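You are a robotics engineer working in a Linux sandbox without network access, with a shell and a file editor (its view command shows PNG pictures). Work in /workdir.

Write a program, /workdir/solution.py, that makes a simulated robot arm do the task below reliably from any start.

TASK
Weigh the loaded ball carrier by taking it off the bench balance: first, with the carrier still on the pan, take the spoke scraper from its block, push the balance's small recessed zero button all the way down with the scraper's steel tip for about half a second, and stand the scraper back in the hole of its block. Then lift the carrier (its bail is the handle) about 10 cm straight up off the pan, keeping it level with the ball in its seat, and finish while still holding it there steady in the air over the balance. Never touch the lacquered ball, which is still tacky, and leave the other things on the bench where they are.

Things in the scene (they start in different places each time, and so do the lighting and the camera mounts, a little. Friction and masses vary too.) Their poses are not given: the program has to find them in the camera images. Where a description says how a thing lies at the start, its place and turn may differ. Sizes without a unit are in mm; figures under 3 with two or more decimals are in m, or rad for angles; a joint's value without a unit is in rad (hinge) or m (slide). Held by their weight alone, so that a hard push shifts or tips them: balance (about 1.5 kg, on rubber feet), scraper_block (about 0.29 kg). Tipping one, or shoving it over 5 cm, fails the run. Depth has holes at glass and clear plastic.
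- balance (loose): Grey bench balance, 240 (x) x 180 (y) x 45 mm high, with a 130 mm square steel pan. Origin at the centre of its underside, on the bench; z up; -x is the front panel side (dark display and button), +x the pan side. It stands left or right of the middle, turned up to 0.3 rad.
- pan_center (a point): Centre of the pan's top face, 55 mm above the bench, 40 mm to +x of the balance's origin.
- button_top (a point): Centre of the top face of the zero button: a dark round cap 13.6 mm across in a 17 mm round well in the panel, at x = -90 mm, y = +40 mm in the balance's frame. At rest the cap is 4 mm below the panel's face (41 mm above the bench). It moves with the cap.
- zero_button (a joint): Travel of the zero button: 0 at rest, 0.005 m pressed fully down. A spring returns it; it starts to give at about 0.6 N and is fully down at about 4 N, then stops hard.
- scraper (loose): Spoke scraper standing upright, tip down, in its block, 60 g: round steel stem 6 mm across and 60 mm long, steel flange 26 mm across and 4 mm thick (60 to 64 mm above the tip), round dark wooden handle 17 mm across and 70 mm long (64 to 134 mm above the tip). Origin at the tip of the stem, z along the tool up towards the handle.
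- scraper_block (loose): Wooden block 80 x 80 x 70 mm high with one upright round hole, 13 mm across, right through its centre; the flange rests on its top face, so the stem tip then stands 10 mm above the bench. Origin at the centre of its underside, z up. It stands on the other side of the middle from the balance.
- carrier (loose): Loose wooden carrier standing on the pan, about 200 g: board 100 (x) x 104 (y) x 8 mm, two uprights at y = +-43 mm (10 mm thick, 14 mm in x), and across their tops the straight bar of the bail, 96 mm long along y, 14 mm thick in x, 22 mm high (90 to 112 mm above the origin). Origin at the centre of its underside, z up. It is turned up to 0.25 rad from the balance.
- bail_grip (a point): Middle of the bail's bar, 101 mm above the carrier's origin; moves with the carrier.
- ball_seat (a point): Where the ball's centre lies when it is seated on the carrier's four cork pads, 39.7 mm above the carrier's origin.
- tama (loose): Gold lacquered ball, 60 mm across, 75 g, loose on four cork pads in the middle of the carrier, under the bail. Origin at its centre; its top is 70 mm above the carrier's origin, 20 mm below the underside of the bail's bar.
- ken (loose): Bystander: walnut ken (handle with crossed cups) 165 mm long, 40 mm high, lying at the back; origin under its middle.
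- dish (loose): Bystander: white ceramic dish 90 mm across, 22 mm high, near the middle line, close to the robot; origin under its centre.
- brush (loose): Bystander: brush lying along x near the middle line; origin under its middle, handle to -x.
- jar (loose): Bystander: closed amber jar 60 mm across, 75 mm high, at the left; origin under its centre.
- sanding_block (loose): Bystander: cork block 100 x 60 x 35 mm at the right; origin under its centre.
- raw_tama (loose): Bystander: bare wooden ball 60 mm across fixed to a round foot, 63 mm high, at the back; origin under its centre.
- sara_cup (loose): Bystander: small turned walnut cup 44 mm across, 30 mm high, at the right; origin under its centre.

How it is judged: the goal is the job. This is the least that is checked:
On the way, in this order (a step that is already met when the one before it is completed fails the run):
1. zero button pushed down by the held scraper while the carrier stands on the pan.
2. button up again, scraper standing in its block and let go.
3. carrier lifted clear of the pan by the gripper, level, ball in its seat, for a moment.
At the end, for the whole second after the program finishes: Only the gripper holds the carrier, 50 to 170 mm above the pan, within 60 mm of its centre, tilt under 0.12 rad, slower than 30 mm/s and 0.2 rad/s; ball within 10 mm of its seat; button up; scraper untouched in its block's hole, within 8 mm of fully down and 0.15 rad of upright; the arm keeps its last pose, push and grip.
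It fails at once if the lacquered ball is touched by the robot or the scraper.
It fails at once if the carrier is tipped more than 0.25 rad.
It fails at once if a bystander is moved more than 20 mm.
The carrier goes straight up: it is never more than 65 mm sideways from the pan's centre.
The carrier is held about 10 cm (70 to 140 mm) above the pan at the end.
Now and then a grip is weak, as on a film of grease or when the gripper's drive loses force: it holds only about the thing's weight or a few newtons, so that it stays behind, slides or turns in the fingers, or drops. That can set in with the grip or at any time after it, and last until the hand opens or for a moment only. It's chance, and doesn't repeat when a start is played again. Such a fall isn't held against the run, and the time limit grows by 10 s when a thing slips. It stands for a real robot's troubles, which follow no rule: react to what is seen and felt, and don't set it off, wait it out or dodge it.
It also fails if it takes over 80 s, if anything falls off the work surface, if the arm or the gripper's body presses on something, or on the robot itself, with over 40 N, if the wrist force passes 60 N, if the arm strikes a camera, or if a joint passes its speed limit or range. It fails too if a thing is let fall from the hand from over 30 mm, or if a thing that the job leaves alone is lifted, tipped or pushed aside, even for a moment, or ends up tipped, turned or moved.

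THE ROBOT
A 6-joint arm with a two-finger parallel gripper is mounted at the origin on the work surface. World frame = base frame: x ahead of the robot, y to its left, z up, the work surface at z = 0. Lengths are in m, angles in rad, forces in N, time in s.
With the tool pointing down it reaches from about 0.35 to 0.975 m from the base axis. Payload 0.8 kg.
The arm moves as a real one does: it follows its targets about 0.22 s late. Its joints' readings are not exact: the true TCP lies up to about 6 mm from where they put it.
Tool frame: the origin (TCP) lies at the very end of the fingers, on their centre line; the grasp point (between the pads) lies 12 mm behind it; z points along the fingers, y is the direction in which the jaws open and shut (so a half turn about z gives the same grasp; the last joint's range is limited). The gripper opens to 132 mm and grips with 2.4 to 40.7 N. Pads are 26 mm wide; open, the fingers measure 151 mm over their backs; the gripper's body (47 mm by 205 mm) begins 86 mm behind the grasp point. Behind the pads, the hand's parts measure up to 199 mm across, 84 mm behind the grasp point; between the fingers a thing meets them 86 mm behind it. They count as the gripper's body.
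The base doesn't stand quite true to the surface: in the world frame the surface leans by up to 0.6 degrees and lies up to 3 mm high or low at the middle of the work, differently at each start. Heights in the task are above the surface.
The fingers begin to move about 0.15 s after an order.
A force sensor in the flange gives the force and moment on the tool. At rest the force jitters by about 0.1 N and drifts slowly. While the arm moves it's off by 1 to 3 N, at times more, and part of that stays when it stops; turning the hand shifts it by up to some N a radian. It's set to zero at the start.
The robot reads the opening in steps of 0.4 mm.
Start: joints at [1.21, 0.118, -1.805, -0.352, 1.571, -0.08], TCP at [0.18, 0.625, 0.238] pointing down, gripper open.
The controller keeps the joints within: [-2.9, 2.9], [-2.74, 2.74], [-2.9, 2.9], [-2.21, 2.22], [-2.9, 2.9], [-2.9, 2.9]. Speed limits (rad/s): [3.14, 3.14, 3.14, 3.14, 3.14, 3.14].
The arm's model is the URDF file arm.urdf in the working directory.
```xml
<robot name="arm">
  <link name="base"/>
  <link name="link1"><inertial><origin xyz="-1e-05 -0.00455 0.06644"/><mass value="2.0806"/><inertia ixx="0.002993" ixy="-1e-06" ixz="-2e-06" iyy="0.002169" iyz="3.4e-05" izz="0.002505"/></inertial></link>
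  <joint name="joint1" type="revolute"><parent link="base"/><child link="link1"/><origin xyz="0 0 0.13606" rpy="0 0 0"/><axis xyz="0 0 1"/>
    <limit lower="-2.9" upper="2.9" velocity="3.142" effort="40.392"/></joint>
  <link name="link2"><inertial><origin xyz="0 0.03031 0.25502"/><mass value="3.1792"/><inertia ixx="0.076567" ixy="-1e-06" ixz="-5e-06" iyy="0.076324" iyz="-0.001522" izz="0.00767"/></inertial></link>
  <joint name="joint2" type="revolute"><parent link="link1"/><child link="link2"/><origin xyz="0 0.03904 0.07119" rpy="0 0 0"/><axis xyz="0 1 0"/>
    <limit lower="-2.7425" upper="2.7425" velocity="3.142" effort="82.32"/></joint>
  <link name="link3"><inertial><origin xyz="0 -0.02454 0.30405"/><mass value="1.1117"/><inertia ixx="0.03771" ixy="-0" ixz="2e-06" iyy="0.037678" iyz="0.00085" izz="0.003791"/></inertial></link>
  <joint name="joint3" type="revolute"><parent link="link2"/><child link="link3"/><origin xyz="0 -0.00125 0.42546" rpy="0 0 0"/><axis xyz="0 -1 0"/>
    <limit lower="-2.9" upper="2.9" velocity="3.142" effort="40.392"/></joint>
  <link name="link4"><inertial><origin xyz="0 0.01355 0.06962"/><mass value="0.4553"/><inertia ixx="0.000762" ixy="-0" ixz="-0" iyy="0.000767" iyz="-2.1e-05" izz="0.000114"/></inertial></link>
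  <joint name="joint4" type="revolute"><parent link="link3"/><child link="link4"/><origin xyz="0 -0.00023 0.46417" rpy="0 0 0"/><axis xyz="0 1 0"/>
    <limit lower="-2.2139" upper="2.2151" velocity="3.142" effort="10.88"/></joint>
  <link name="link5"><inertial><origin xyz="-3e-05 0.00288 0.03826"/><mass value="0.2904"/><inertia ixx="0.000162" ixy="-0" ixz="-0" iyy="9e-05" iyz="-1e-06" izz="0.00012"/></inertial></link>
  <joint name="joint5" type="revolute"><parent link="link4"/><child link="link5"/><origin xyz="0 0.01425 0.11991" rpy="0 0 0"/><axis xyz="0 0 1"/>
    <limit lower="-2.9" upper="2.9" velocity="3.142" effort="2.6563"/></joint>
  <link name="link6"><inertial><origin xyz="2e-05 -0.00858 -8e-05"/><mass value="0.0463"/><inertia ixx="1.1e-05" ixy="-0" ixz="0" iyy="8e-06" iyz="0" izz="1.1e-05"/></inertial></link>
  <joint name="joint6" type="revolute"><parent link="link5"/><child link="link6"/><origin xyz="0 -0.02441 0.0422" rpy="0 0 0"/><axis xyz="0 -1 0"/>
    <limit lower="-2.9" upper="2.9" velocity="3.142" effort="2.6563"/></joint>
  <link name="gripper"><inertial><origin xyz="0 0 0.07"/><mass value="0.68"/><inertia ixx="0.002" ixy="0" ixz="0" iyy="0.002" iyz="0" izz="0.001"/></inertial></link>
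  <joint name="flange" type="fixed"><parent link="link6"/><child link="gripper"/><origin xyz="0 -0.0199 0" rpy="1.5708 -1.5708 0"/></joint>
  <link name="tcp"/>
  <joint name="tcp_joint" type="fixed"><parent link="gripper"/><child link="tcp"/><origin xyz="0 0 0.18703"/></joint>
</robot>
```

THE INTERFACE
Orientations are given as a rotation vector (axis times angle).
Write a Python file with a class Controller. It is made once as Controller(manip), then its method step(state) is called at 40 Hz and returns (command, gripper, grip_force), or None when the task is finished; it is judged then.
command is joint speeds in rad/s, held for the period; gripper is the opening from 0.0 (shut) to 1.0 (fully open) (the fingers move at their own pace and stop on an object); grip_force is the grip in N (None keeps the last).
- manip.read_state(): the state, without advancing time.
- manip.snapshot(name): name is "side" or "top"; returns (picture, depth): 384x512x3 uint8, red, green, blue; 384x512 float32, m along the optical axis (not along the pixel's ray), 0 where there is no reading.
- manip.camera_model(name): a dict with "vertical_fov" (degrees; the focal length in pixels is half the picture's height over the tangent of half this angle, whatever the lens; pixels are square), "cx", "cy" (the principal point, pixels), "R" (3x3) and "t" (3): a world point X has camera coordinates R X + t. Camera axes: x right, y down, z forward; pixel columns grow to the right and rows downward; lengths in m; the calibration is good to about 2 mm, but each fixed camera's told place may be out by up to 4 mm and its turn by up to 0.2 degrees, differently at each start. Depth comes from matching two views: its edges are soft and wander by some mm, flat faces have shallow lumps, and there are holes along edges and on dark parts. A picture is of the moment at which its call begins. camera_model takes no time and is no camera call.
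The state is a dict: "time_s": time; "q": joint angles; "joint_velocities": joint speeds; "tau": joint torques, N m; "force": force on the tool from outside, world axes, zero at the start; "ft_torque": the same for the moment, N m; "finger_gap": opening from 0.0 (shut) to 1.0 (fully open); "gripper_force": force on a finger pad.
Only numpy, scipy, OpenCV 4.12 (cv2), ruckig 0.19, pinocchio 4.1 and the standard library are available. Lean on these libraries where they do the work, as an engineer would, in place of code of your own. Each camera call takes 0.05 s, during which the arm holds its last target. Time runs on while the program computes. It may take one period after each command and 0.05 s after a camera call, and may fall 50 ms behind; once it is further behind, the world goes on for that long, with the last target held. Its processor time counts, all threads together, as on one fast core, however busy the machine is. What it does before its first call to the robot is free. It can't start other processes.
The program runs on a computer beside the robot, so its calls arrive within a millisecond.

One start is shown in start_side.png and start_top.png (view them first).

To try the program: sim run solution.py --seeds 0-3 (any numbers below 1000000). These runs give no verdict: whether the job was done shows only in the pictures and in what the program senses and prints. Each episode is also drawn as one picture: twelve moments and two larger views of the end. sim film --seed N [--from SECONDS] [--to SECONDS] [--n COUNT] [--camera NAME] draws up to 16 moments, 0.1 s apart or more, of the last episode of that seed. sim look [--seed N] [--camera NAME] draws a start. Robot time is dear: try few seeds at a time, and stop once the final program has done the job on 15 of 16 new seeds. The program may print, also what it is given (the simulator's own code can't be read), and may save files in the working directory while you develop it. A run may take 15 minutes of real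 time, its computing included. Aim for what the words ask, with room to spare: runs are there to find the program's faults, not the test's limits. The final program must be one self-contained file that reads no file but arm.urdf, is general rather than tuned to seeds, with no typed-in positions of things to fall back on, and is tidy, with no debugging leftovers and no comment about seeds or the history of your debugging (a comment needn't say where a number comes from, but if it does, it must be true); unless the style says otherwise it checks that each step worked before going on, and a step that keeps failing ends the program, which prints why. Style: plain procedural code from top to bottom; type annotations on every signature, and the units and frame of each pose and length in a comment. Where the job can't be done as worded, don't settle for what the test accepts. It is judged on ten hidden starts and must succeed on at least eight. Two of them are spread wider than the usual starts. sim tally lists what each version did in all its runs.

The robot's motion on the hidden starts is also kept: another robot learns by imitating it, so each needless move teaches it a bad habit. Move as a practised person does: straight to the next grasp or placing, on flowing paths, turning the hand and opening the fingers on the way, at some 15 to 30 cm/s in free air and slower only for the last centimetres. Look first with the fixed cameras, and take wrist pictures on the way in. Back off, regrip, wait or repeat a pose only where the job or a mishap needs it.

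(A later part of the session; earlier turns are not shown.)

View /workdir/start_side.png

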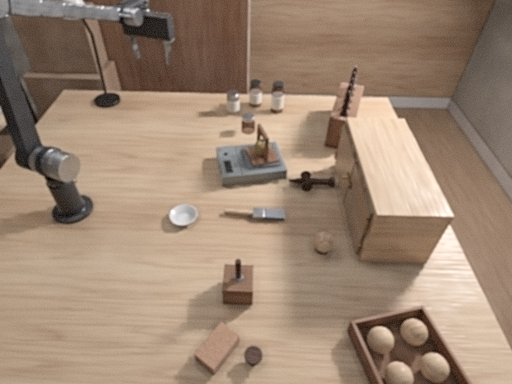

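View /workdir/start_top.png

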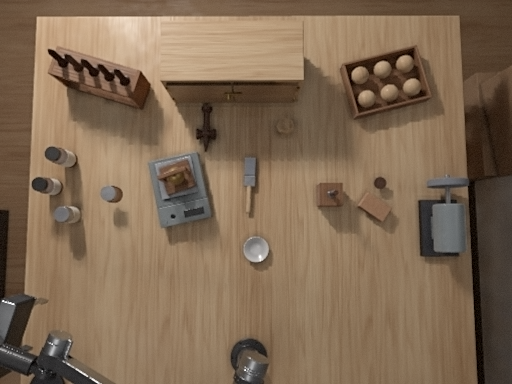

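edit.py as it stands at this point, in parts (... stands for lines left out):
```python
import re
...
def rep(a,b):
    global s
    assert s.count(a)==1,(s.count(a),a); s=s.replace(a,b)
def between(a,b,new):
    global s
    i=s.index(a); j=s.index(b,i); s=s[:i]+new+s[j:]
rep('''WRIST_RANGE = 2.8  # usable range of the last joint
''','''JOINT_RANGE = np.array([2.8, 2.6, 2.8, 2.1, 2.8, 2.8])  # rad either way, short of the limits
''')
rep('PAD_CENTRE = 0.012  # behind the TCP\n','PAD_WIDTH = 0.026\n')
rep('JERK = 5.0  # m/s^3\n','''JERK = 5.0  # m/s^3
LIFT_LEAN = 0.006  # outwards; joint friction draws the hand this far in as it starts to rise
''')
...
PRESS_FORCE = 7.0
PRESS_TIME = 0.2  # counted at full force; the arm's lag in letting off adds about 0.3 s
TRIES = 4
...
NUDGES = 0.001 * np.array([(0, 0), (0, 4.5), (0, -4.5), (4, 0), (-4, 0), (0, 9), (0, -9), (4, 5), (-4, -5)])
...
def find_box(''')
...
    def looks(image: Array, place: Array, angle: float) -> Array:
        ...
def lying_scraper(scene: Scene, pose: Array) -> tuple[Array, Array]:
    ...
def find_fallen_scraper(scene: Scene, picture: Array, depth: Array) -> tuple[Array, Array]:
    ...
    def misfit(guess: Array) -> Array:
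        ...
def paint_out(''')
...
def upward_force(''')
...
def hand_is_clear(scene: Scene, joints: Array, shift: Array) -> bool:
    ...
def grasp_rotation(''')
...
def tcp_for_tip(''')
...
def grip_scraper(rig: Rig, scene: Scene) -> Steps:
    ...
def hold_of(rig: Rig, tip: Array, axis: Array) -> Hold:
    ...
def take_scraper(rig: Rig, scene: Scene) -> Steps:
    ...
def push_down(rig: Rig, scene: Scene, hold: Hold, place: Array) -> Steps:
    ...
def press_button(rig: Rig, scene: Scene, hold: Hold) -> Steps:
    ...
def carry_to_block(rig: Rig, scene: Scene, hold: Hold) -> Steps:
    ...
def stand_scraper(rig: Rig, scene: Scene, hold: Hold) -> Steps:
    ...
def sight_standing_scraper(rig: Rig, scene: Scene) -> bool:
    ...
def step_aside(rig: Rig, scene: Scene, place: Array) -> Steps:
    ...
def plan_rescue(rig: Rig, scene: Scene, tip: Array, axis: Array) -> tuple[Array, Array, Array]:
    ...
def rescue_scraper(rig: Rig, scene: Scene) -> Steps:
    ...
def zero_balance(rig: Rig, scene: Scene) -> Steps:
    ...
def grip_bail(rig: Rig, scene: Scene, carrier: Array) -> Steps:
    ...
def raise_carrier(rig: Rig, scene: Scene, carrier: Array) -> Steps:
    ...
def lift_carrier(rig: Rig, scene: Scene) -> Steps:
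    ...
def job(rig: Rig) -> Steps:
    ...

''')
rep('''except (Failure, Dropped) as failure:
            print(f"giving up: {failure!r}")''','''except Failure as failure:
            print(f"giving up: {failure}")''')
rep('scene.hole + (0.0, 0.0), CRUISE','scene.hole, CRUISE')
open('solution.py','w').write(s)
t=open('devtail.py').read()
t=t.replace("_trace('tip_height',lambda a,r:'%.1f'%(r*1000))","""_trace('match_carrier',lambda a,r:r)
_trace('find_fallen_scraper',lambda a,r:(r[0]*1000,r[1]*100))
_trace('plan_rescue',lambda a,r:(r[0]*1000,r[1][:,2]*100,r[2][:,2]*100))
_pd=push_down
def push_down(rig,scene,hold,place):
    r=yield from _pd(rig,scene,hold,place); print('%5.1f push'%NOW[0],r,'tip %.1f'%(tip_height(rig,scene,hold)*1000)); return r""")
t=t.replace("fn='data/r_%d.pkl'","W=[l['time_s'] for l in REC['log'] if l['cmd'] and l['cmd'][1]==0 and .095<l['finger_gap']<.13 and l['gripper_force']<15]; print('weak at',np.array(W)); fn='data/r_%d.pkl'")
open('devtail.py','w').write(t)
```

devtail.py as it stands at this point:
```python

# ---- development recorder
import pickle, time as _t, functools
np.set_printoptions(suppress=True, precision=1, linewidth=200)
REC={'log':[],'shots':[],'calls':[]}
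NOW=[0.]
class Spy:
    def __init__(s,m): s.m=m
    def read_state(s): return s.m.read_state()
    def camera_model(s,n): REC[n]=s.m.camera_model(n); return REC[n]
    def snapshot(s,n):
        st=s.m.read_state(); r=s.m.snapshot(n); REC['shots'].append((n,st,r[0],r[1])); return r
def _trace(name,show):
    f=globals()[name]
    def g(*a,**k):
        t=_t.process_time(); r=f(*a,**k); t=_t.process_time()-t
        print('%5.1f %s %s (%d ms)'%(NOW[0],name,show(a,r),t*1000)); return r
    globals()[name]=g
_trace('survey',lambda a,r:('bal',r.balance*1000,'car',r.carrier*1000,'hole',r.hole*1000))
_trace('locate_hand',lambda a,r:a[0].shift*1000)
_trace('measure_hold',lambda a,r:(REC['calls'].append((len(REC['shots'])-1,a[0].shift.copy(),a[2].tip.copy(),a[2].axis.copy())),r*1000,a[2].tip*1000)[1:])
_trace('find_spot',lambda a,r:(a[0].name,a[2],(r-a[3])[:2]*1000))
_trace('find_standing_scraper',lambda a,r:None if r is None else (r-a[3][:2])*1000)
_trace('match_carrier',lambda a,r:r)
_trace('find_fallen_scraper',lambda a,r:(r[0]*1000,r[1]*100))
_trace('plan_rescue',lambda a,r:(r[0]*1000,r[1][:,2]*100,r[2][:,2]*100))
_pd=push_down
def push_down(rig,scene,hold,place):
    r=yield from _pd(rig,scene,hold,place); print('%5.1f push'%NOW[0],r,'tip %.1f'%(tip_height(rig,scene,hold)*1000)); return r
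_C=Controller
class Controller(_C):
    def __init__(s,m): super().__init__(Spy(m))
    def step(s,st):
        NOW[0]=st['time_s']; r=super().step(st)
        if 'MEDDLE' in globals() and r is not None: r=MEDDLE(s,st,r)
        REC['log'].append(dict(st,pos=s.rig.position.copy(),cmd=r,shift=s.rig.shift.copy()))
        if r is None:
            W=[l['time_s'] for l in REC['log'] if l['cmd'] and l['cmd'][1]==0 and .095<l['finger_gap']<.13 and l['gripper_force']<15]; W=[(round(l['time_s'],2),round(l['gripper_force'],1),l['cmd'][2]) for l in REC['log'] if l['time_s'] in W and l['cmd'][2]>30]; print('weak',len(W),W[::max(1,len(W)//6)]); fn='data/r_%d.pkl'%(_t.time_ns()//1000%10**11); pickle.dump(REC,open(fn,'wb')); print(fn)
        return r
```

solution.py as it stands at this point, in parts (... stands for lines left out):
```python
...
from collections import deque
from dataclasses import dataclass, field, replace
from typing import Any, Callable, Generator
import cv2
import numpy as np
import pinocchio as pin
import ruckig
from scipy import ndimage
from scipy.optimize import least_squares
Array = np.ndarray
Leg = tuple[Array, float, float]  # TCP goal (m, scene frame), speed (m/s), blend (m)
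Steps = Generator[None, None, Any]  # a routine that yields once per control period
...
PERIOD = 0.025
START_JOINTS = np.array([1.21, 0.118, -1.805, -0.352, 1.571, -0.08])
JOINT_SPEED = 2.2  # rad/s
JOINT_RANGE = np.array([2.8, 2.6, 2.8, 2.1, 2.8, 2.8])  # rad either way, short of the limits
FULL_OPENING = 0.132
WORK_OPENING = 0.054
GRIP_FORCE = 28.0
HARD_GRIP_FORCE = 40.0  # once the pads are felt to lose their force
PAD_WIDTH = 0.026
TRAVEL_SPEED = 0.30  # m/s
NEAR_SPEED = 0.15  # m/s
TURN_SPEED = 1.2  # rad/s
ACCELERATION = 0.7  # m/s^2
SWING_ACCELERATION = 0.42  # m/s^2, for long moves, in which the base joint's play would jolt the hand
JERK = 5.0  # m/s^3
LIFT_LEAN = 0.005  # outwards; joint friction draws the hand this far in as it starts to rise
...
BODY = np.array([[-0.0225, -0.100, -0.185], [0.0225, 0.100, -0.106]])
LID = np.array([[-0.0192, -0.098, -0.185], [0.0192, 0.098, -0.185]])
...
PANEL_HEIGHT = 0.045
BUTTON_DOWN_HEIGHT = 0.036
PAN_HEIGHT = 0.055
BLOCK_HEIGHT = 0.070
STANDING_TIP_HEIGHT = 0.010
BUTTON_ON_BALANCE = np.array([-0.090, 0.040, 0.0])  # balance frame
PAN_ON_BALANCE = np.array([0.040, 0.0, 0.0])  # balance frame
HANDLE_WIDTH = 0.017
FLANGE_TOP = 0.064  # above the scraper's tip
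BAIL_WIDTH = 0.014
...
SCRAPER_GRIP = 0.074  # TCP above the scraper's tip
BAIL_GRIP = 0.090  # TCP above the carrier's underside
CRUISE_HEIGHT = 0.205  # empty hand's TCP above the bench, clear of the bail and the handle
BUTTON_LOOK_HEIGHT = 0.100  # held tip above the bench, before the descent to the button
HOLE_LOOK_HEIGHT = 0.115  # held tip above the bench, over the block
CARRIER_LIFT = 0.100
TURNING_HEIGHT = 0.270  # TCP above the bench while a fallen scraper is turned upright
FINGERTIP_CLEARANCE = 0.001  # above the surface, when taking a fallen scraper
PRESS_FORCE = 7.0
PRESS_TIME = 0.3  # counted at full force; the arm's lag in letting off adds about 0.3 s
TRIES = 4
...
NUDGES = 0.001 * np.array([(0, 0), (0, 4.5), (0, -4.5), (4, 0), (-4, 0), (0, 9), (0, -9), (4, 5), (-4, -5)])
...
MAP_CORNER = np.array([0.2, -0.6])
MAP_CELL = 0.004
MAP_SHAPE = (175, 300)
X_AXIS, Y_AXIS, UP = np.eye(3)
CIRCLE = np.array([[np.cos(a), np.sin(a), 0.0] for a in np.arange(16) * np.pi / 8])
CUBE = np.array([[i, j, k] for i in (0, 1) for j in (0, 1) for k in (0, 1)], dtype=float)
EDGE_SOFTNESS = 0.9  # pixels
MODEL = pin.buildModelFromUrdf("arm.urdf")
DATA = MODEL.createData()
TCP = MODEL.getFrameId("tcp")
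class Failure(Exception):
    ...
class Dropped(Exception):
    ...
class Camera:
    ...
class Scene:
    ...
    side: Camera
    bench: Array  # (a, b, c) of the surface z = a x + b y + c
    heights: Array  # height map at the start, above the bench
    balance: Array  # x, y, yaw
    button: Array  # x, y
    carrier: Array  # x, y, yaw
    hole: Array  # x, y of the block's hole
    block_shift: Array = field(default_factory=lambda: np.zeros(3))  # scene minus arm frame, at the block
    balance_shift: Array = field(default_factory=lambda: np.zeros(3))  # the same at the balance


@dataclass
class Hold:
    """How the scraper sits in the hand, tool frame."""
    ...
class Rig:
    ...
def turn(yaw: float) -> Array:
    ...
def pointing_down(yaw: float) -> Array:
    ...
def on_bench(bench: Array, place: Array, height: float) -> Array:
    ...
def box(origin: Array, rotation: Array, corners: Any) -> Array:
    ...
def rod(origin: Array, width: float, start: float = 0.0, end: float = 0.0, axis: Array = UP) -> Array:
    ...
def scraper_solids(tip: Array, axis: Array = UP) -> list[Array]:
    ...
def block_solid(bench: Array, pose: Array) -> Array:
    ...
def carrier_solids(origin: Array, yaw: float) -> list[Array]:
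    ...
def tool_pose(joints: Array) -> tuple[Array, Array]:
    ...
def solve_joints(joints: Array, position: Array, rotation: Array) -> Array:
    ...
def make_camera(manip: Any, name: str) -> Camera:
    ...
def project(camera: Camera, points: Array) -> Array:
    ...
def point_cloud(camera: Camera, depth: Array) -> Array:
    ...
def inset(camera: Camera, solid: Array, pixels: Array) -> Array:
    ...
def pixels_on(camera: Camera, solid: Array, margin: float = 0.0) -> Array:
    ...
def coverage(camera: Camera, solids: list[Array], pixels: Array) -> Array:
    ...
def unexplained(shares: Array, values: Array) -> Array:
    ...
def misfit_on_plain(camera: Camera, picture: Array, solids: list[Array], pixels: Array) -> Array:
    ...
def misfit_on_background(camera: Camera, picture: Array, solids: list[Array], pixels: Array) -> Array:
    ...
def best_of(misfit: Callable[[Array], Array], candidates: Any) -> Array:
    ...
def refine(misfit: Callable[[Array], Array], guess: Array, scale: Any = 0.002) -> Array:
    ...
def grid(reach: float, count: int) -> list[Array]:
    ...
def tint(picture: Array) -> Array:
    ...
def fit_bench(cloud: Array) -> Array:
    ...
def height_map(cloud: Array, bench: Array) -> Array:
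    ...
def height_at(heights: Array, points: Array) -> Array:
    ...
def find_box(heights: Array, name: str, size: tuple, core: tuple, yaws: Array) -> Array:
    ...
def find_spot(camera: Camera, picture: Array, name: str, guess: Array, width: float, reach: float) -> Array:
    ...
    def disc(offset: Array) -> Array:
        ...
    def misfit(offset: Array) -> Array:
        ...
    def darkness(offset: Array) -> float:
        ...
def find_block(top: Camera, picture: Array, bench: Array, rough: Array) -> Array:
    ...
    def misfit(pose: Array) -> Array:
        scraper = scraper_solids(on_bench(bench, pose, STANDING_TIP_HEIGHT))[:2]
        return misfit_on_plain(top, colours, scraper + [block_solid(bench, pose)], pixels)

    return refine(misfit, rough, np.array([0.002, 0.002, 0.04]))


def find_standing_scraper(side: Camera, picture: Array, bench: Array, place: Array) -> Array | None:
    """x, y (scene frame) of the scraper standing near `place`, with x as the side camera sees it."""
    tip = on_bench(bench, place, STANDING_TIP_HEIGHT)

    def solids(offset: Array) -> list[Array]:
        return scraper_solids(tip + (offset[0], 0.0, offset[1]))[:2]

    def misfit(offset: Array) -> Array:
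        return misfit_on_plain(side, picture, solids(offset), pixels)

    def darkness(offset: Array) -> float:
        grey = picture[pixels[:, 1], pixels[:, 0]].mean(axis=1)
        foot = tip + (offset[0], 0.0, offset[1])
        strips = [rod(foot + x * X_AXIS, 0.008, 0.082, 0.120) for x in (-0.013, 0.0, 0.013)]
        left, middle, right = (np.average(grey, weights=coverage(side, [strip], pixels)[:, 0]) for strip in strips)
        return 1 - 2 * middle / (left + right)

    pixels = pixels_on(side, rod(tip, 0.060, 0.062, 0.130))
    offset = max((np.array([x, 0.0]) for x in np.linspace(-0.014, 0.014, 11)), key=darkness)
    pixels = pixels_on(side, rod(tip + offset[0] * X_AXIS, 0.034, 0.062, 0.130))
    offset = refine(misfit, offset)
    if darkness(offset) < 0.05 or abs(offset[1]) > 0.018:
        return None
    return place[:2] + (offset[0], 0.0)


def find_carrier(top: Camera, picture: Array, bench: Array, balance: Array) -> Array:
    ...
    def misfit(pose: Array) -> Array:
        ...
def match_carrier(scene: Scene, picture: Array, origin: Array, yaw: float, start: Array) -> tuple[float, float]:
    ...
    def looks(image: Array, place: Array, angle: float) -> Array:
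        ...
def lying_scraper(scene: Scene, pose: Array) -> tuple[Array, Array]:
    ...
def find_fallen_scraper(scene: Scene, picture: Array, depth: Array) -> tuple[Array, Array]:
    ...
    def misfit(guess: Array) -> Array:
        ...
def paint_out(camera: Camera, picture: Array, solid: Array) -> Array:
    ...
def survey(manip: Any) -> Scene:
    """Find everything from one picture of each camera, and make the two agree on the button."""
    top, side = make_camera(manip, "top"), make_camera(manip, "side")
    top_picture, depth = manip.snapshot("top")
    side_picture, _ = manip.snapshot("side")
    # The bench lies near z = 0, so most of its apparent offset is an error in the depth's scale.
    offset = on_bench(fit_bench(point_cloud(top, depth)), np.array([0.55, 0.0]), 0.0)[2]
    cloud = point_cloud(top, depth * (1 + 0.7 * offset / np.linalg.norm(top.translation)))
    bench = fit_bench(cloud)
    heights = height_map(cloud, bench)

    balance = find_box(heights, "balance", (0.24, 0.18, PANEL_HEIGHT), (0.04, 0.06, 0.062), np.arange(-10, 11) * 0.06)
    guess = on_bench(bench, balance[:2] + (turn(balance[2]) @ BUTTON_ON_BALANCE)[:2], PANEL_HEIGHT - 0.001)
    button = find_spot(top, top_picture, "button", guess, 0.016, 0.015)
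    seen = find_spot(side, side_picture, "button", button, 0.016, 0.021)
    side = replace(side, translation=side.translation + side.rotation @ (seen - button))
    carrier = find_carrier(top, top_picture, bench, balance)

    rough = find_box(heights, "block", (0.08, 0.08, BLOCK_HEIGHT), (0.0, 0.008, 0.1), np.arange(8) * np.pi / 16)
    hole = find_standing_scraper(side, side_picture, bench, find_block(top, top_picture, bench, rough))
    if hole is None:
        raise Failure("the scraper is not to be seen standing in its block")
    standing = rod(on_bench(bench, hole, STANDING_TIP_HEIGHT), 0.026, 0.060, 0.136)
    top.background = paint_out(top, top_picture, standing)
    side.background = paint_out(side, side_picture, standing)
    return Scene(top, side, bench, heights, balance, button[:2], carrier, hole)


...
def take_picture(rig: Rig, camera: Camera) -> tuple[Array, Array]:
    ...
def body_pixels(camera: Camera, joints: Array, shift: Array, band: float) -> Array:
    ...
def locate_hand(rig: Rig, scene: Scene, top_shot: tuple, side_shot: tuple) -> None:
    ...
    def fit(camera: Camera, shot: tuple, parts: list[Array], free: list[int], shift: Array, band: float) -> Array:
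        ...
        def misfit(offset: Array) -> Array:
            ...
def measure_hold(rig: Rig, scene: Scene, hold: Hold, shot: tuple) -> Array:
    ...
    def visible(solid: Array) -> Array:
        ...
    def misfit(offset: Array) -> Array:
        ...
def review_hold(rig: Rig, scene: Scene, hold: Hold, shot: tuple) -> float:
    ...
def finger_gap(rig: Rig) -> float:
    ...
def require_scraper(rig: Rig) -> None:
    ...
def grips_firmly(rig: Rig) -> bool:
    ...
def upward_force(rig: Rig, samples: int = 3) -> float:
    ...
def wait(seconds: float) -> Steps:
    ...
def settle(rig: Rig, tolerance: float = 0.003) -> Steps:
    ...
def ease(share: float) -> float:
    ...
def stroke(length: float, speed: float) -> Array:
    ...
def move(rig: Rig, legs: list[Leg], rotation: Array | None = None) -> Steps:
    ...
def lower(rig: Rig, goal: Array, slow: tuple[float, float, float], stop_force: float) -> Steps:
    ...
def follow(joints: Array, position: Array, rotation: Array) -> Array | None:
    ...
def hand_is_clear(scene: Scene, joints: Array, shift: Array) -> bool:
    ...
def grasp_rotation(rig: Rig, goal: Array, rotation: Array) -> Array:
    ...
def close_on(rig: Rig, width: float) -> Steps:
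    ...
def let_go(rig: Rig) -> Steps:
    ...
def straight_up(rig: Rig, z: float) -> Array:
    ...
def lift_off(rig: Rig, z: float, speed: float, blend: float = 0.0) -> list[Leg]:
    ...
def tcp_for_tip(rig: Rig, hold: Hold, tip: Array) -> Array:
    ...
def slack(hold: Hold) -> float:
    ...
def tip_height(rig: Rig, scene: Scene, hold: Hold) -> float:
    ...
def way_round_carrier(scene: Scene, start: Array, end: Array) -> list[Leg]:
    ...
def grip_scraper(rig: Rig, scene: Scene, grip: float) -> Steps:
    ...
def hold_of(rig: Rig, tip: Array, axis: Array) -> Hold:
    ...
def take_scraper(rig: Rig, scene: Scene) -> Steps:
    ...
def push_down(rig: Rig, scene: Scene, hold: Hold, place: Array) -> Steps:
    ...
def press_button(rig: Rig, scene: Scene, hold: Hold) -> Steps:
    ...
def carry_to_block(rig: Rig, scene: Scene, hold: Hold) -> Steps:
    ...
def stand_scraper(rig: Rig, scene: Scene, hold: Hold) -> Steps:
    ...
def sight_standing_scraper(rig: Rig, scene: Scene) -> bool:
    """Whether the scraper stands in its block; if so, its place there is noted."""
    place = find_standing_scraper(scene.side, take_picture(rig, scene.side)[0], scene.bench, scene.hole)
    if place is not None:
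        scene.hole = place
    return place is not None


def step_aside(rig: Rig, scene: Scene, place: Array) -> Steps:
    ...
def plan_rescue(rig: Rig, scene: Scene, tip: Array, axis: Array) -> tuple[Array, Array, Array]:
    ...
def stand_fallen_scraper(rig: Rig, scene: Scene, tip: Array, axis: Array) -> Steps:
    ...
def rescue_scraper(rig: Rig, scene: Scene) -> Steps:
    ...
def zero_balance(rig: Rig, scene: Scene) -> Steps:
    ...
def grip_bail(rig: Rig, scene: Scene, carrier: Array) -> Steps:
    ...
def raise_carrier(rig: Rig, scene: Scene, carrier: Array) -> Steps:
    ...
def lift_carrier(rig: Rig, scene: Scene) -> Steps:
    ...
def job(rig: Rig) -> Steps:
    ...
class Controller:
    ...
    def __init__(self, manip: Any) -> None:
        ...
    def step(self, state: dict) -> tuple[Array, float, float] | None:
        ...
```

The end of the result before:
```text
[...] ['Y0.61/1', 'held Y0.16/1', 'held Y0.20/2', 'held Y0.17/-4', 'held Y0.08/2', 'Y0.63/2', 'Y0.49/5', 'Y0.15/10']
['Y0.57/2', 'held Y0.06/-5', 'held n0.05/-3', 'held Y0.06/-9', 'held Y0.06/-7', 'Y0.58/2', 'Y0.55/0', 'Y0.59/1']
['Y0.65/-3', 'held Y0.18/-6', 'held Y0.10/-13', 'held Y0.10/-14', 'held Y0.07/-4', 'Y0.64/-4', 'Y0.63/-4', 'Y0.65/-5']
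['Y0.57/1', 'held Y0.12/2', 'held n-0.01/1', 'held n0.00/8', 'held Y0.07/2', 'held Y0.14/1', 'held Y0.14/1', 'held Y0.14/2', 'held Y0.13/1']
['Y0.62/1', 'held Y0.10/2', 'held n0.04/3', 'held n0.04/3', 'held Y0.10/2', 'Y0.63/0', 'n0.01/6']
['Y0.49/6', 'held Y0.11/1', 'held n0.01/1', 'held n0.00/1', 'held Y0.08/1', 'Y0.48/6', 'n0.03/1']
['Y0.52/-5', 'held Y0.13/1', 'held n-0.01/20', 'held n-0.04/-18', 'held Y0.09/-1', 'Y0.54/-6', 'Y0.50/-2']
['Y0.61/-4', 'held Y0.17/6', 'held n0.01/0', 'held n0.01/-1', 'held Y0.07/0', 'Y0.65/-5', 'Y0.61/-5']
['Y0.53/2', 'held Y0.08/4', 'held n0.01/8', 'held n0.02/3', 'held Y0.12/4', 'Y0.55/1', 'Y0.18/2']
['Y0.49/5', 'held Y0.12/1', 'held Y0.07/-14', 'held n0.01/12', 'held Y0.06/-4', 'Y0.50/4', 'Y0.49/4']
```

```bash
cd /workdir; cat > edit6.py <<'E'
exec(open('edit.py').read().split("rep('''WRIST")[0])
rep('''place: Array) -> Array | None:
    """x, y (scene frame) of the scraper standing near `place`, with x as the side camera sees it."""''','''place: Array) -> tuple[Array, float]:
    """x, y (scene frame) of the scraper standing near `place`, and how clearly its dark handle shows."""''')
rep('''    if darkness(offset) < 0.05 or abs(offset[1]) > 0.018:
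        return None
    return place[:2] + (offset[0], 0.0)''','''    return place[:2] + (offset[0], 0.0), darkness(offset)''')
rep('''    hole = find_standing_scraper(side, side_picture, bench, find_block(top, top_picture, bench, rough))
    if hole is None:''','''    hole, contrast = find_standing_scraper(side, side_picture, bench, find_block(top, top_picture, bench, rough))
    if contrast < 0.08:''')
rep('button[:2], carrier, hole)','button[:2], carrier, hole, contrast)')
rep('''    block_shift: Array''','''    handle_contrast: float  # of the standing scraper in the first side picture
    block_shift: Array''')
rep('''    place = find_standing_scraper(scene.side, take_picture(rig, scene.side)[0], scene.bench, scene.hole)
    if place is not None:
        scene.hole = place
    return place is not None''','''    place, contrast = find_standing_scraper(scene.side, take_picture(rig, scene.side)[0], scene.bench, scene.hole)
    if contrast < 0.45 * scene.handle_contrast:
        return False
    scene.hole = place
    return True''')
open('solution.py','w').write(s)
t=open('devtail.py').read()
t=t.replace("None if r is None else (r-a[3][:2])*1000","((r[0]-a[3][:2])*1000,round(float(r[1]),2))")
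open('devtail.py','w').write(t)
E
python3 edit6.py; mv data/r_* old/
cat > mD.py <<'E'
ST={}
_cb=carry_to_block
def carry_to_block(rig,scene,hold):
    ST['g']=NOW[0]; yield from _cb(rig,scene,hold)
def MEDDLE(c,st,r):   # drop the scraper on the way back
    if 'g' in ST and WHEN<st['time_s']-ST['g']<WHEN+.4: return r[0],.15,r[2]
    return r
E
cat solution.py devtail.py mA.py > devA.py; (cat solution.py devtail.py mD.py; echo WHEN=0.75) > devD.py; (cat solution.py devtail.py mD.py; echo WHEN=1.9) > devE.py
(sim run devA.py --seeds 10; sim run devD.py --seeds 14-15; sim run devE.py --seeds 16) | grep -v -e "'button'"
```

```text
seed 10: ran (17.23 s, 0.33 s of it while the program computed)
  peaks (forces smoothed over 0.04 s; joint_speed as a share of its limit): {'wrist_N': 2.46, 'joint_speed': 0.25}
  printed:
      0.0 find_standing_scraper (array([4.3, 0. ]), 0.3) (8 ms)
      0.0 survey ('bal', array([ 524.,  288., -180.]), 'car', array([ 571.2,  280.5, -180.8]), 'hole', array([ 612.8, -241. ])) (398 ms)
      5.1 locate_hand [ 6.1 -0.2 -3.4] (43 ms)
      7.3 measure_hold (array([0., 3.]), array([ 0.4, -0. , 74.4])) (27 ms)
     10.3 locate_hand [20.8  3.9  2.9] (32 ms)
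     10.3 find_spot ('top', "block's hole", array([-3.5,  2.6])) (19 ms)
    the scraper is out of the fingers: looking for it
     12.7 find_standing_scraper (array([-12.2,   0. ]), 0.01) (12 ms)
     12.7 find_fallen_scraper (array([299.9, 596.6, 432.1]), array([-99.9,  -1.2,  -4.5])) (189 ms)
     12.7 find_fallen_scraper (array([541.2,  21. ,  16.1]), array([ 3.6, 99.8, -5.8])) (207 ms)
     13.6 find_fallen_scraper (array([299.4, 596.2, 430.2]), array([-100. ,   -0.6,   -3.1])) (194 ms)
     14.4 find_fallen_scraper (array([541.3,  21.1,  16.1]), array([ 3.5, 99.8, -5.8])) (167 ms)
     15.2 find_fallen_scraper (array([201.3, 604.1, 491.8]), array([ 16.7,   3. , -98.5])) (187 ms)
    giving up: the fallen scraper lies where the hand cannot take it
    weak 1 [(9.13, 0.0, 40.0)]
    data/r_18410264329.pkl
seed 10 drawn, picture: /workdir/pics/film_57_10.png
1 run
seed 14: ran (59.84 s, 0.57 s of it while the program computed)
  peaks (forces smoothed over 0.04 s; joint_speed as a share of its limit): {'wrist_N': 13.16, 'joint_speed': 0.52}
  printed:
      0.0 find_standing_scraper (array([0., 0.]), 0.59) (7 ms)
      0.0 survey ('bal', array([ 556., -200.,  240.]), 'car', array([ 592.8, -185.6,  294.8]), 'hole', array([496.9, 320.2])) (401 ms)
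      3.2 locate_hand [-4.5  7.   0.7] (38 ms)
      5.5 measure_hold (array([0.2, 0.4]), array([-0.2, -0. , 74.4])) (16 ms)
      8.2 locate_hand [-0.1  4.4  2.6] (24 ms)
      8.2 find_spot ('top', "block's hole", array([0.4, 3.2])) (15 ms)
      8.2 measure_hold (array([ 0.5, -2.5]), array([ 3. , -0. , 74.4])) (11 ms)
     10.2 push True tip 36.2
    the scraper is out of the fingers: looking for it
     13.7 find_standing_scraper (array([-8.5,  0. ]), 0.0) (15 ms)
     15.7 find_standing_scraper (array([-7.9,  0. ]), 0.0) (18 ms)
     15.7 find_fallen_scraper (array([229. , 534.4,  13.3]), array([99.7,  5.3, -6.1])) (147 ms)
     15.7 find_fallen_scraper (array([ 454. , -116.3,   17.5]), array([47. , 88. , -6.6])) (215 ms)
     16.7 find_fallen_scraper (array([225.1, 534.1,  13.3]), array([99.7,  4.9, -6.1])) (211 ms)
     17.5 find_fallen_scraper (array([222.7, 534.2,  13.3]), array([99.7,  4.7, -6.1])) (168 ms)
     17.5 plan_rescue (array([307.5, 538.2,   7. ]), array([-75.7,  -3.6, -65.2]), array([  0. , -69.7, -71.7])) (79 ms)
    the scraper is out of the fingers: looking for it
     27.5 find_standing_scraper (array([-12.4,   0. ]), 0.0) (20 ms)
     27.5 find_fallen_scraper (array([ 453.6, -116.1,   17.5]), array([47.5, 87.8, -6.6])) (201 ms)
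     27.5 find_fallen_scraper (array([ 453.2, -116.1,   17.5]), array([47.7, 87.6, -6.6])) (220 ms)
     27.5 plan_rescue (array([493.7, -41.6,  10.7]), array([-36.5, -66.9, -64.7]), array([ -0. , -69.7, -71.7])) (47 ms)
     39.6 measure_hold (array([ 0.5, -4.2]), array([-61.3,  -0. ,  62.2])) (15 ms)
     39.6 find_spot ('side', "block's hole", array([ 1. , -3.5])) (8 ms)
    the stem missed the hole: aiming again
     42.0 measure_hold (array([0.1, 0.9]), array([-58.4,  -0. ,  59.1])) (12 ms)
     42.0 find_spot ('side', "block's hole", array([ 0.3, -4.4])) (12 ms)
    the stem missed the hole: aiming again
     44.4 measure_hold (array([-0.8,  1.4]), array([-58.4,  -0. ,  59.1])) (11 ms)
     44.4 find_spot ('side', "block's hole", array([-0.5, -5.7])) (7 ms)
    the stem missed the hole: aiming again
     46.8 measure_hold (array([-0.7,  1. ]), array([-58.4,   0. ,  59.1])) (17 ms)
     46.8 find_spot ('side', "block's hole", array([ 0.6, -4. ])) (11 ms)
    the stem missed the hole: aiming again
     49.1 measure_hold (array([-0.3,  0.3]), array([-58.4,   0. ,  59.1])) (22 ms)
     49.1 find_spot ('side', "block's hole", array([-0.2, -5.5])) (16 ms)
     51.3 find_standing_scraper (array([-2.2,  0. ]), 0.59) (11 ms)
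     58.5 match_carrier (0.9088534087788276, -0.002) (7 ms)
    balance zeroed, carrier held above the pan
    weak 1 [(11.57, 0.0, 40.0)]
    data/r_18527548693.pkl
seed 15: ran (19.57 s, 0.33 s of it while the program computed)
  peaks (forces smoothed over 0.04 s; joint_speed as a share of its limit): {'wrist_N': 10.93, 'joint_speed': 0.24}
  printed:
      0.0 find_standing_scraper (array([0.3, 0. ]), 0.75) (11 ms)
      0.0 survey ('bal', array([ 488.,  200., -240.]), 'car', array([ 534.3,  188.5, -242.6]), 'hole', array([ 630.6, -136.6])) (411 ms)
      4.8 locate_hand [0.5 6.3 6.5] (48 ms)
      7.1 measure_hold (array([ 0.8, -2.8]), array([ 3.2,  0. , 74.5])) (19 ms)
      9.6 locate_hand [-0.6  3.7  4.1] (19 ms)
      9.6 find_spot ('top', "block's hole", array([0.3, 3.9])) (16 ms)
      9.6 measure_hold (array([-0.1, -3.4]), array([ 7.1, -0. , 74.5])) (19 ms)
     11.8 push True tip 34.8
    the scraper is out of the fingers: looking for it
     15.2 find_standing_scraper (array([0.3, 0. ]), 0.06) (13 ms)
     17.9 find_standing_scraper (array([0.4, 0. ]), 0.06) (16 ms)
     17.9 find_fallen_scraper (array([422.2, 121.7,  21.3]), array([-90.8, -41.2,  -8.1])) (201 ms)
     17.9 find_fallen_scraper (array([422.1, 121.6,  21.3]), array([-90.8, -41.2,  -8.1])) (236 ms)
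    giving up: the fallen scraper lies where the hand cannot take it
    weak 1 [(13.1, 0.0, 40.0)]
    data/r_18454821070.pkl
seed 14 drawn, picture: /workdir/pics/film_59_14.png
seed 15 drawn, picture: /workdir/pics/film_59_15.png
2 run
seed 16: ran (45.18 s, 0.46 s of it while the program computed)
  peaks (forces smoothed over 0.04 s; joint_speed as a share of its limit): {'wrist_N': 19.62, 'joint_speed': 0.53}
  printed:
      0.0 find_standing_scraper (array([-0.1,  0. ]), 0.68) (15 ms)
      0.0 survey ('bal', array([ 484., -284., -120.]), 'car', array([ 531.4, -291. , -271.1]), 'hole', array([591.7, 126.3])) (395 ms)
      4.0 locate_hand [-3.  -0.2  1.9] (32 ms)
      6.3 measure_hold (array([ 0.7, -4.1]), array([-0.2, -0. , 74.4])) (19 ms)
      8.6 locate_hand [-0.6 -2.6 -0.1] (24 ms)
      8.6 find_spot ('top', "block's hole", array([2.5, 4.7])) (19 ms)
      8.6 measure_hold (array([-0.1, -1.7]), array([ 4.6, -0. , 70.4])) (16 ms)
     10.6 push True tip 36.6
    the scraper is out of the fingers: looking for it
     13.8 find_standing_scraper (array([12.5,  0. ]), 0.01) (15 ms)
     16.5 find_standing_scraper (array([12.3,  0. ]), 0.01) (14 ms)
     16.5 find_fallen_scraper (array([545.6, 112.6,  15.9]), array([-12.8, -99. ,  -5.6])) (184 ms)
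     16.5 find_fallen_scraper (array([228.4, 538.7,  13.6]), array([99.7,  5.2, -6.4])) (159 ms)
     17.4 find_fallen_scraper (array([225.1, 538. ,  13.7]), array([99.5,  7.8, -6.5])) (155 ms)
     18.2 find_fallen_scraper (array([545.6, 112.2,  15.9]), array([-12.7, -99. ,  -5.6])) (173 ms)
     19.0 find_fallen_scraper (array([545.7, 112.2,  15.9]), array([-12.9, -99. ,  -5.6])) (236 ms)
     19.0 plan_rescue (array([534.8,  28.1,  10. ]), array([  9.7,  74.9, -65.6]), array([-69.7,  -0. , -71.7])) (55 ms)
     30.2 measure_hold (array([-1.1, 17.5]), array([60.8,  0. , 59.1])) (15 ms)
     30.2 find_spot ('side', "block's hole", array([1. , 0.9])) (16 ms)
    the stem missed the hole: aiming again
     33.1 measure_hold (array([ -0.2, -31.3]), array([72.3,  0. , 72.3])) (23 ms)
     33.1 find_spot ('side', "block's hole", array([0.6, 1. ])) (15 ms)
     36.2 find_standing_scraper (array([13.4,  0. ]), 0.34) (16 ms)
     43.8 match_carrier (0.8732428913403533, -0.002) (8 ms)
    balance zeroed, carrier held above the pan
    weak 1 [(13.08, 0.0, 40.0)]
    data/r_18613327288.pkl
seed 16 drawn, picture: /workdir/pics/film_60_16.png
1 run
```

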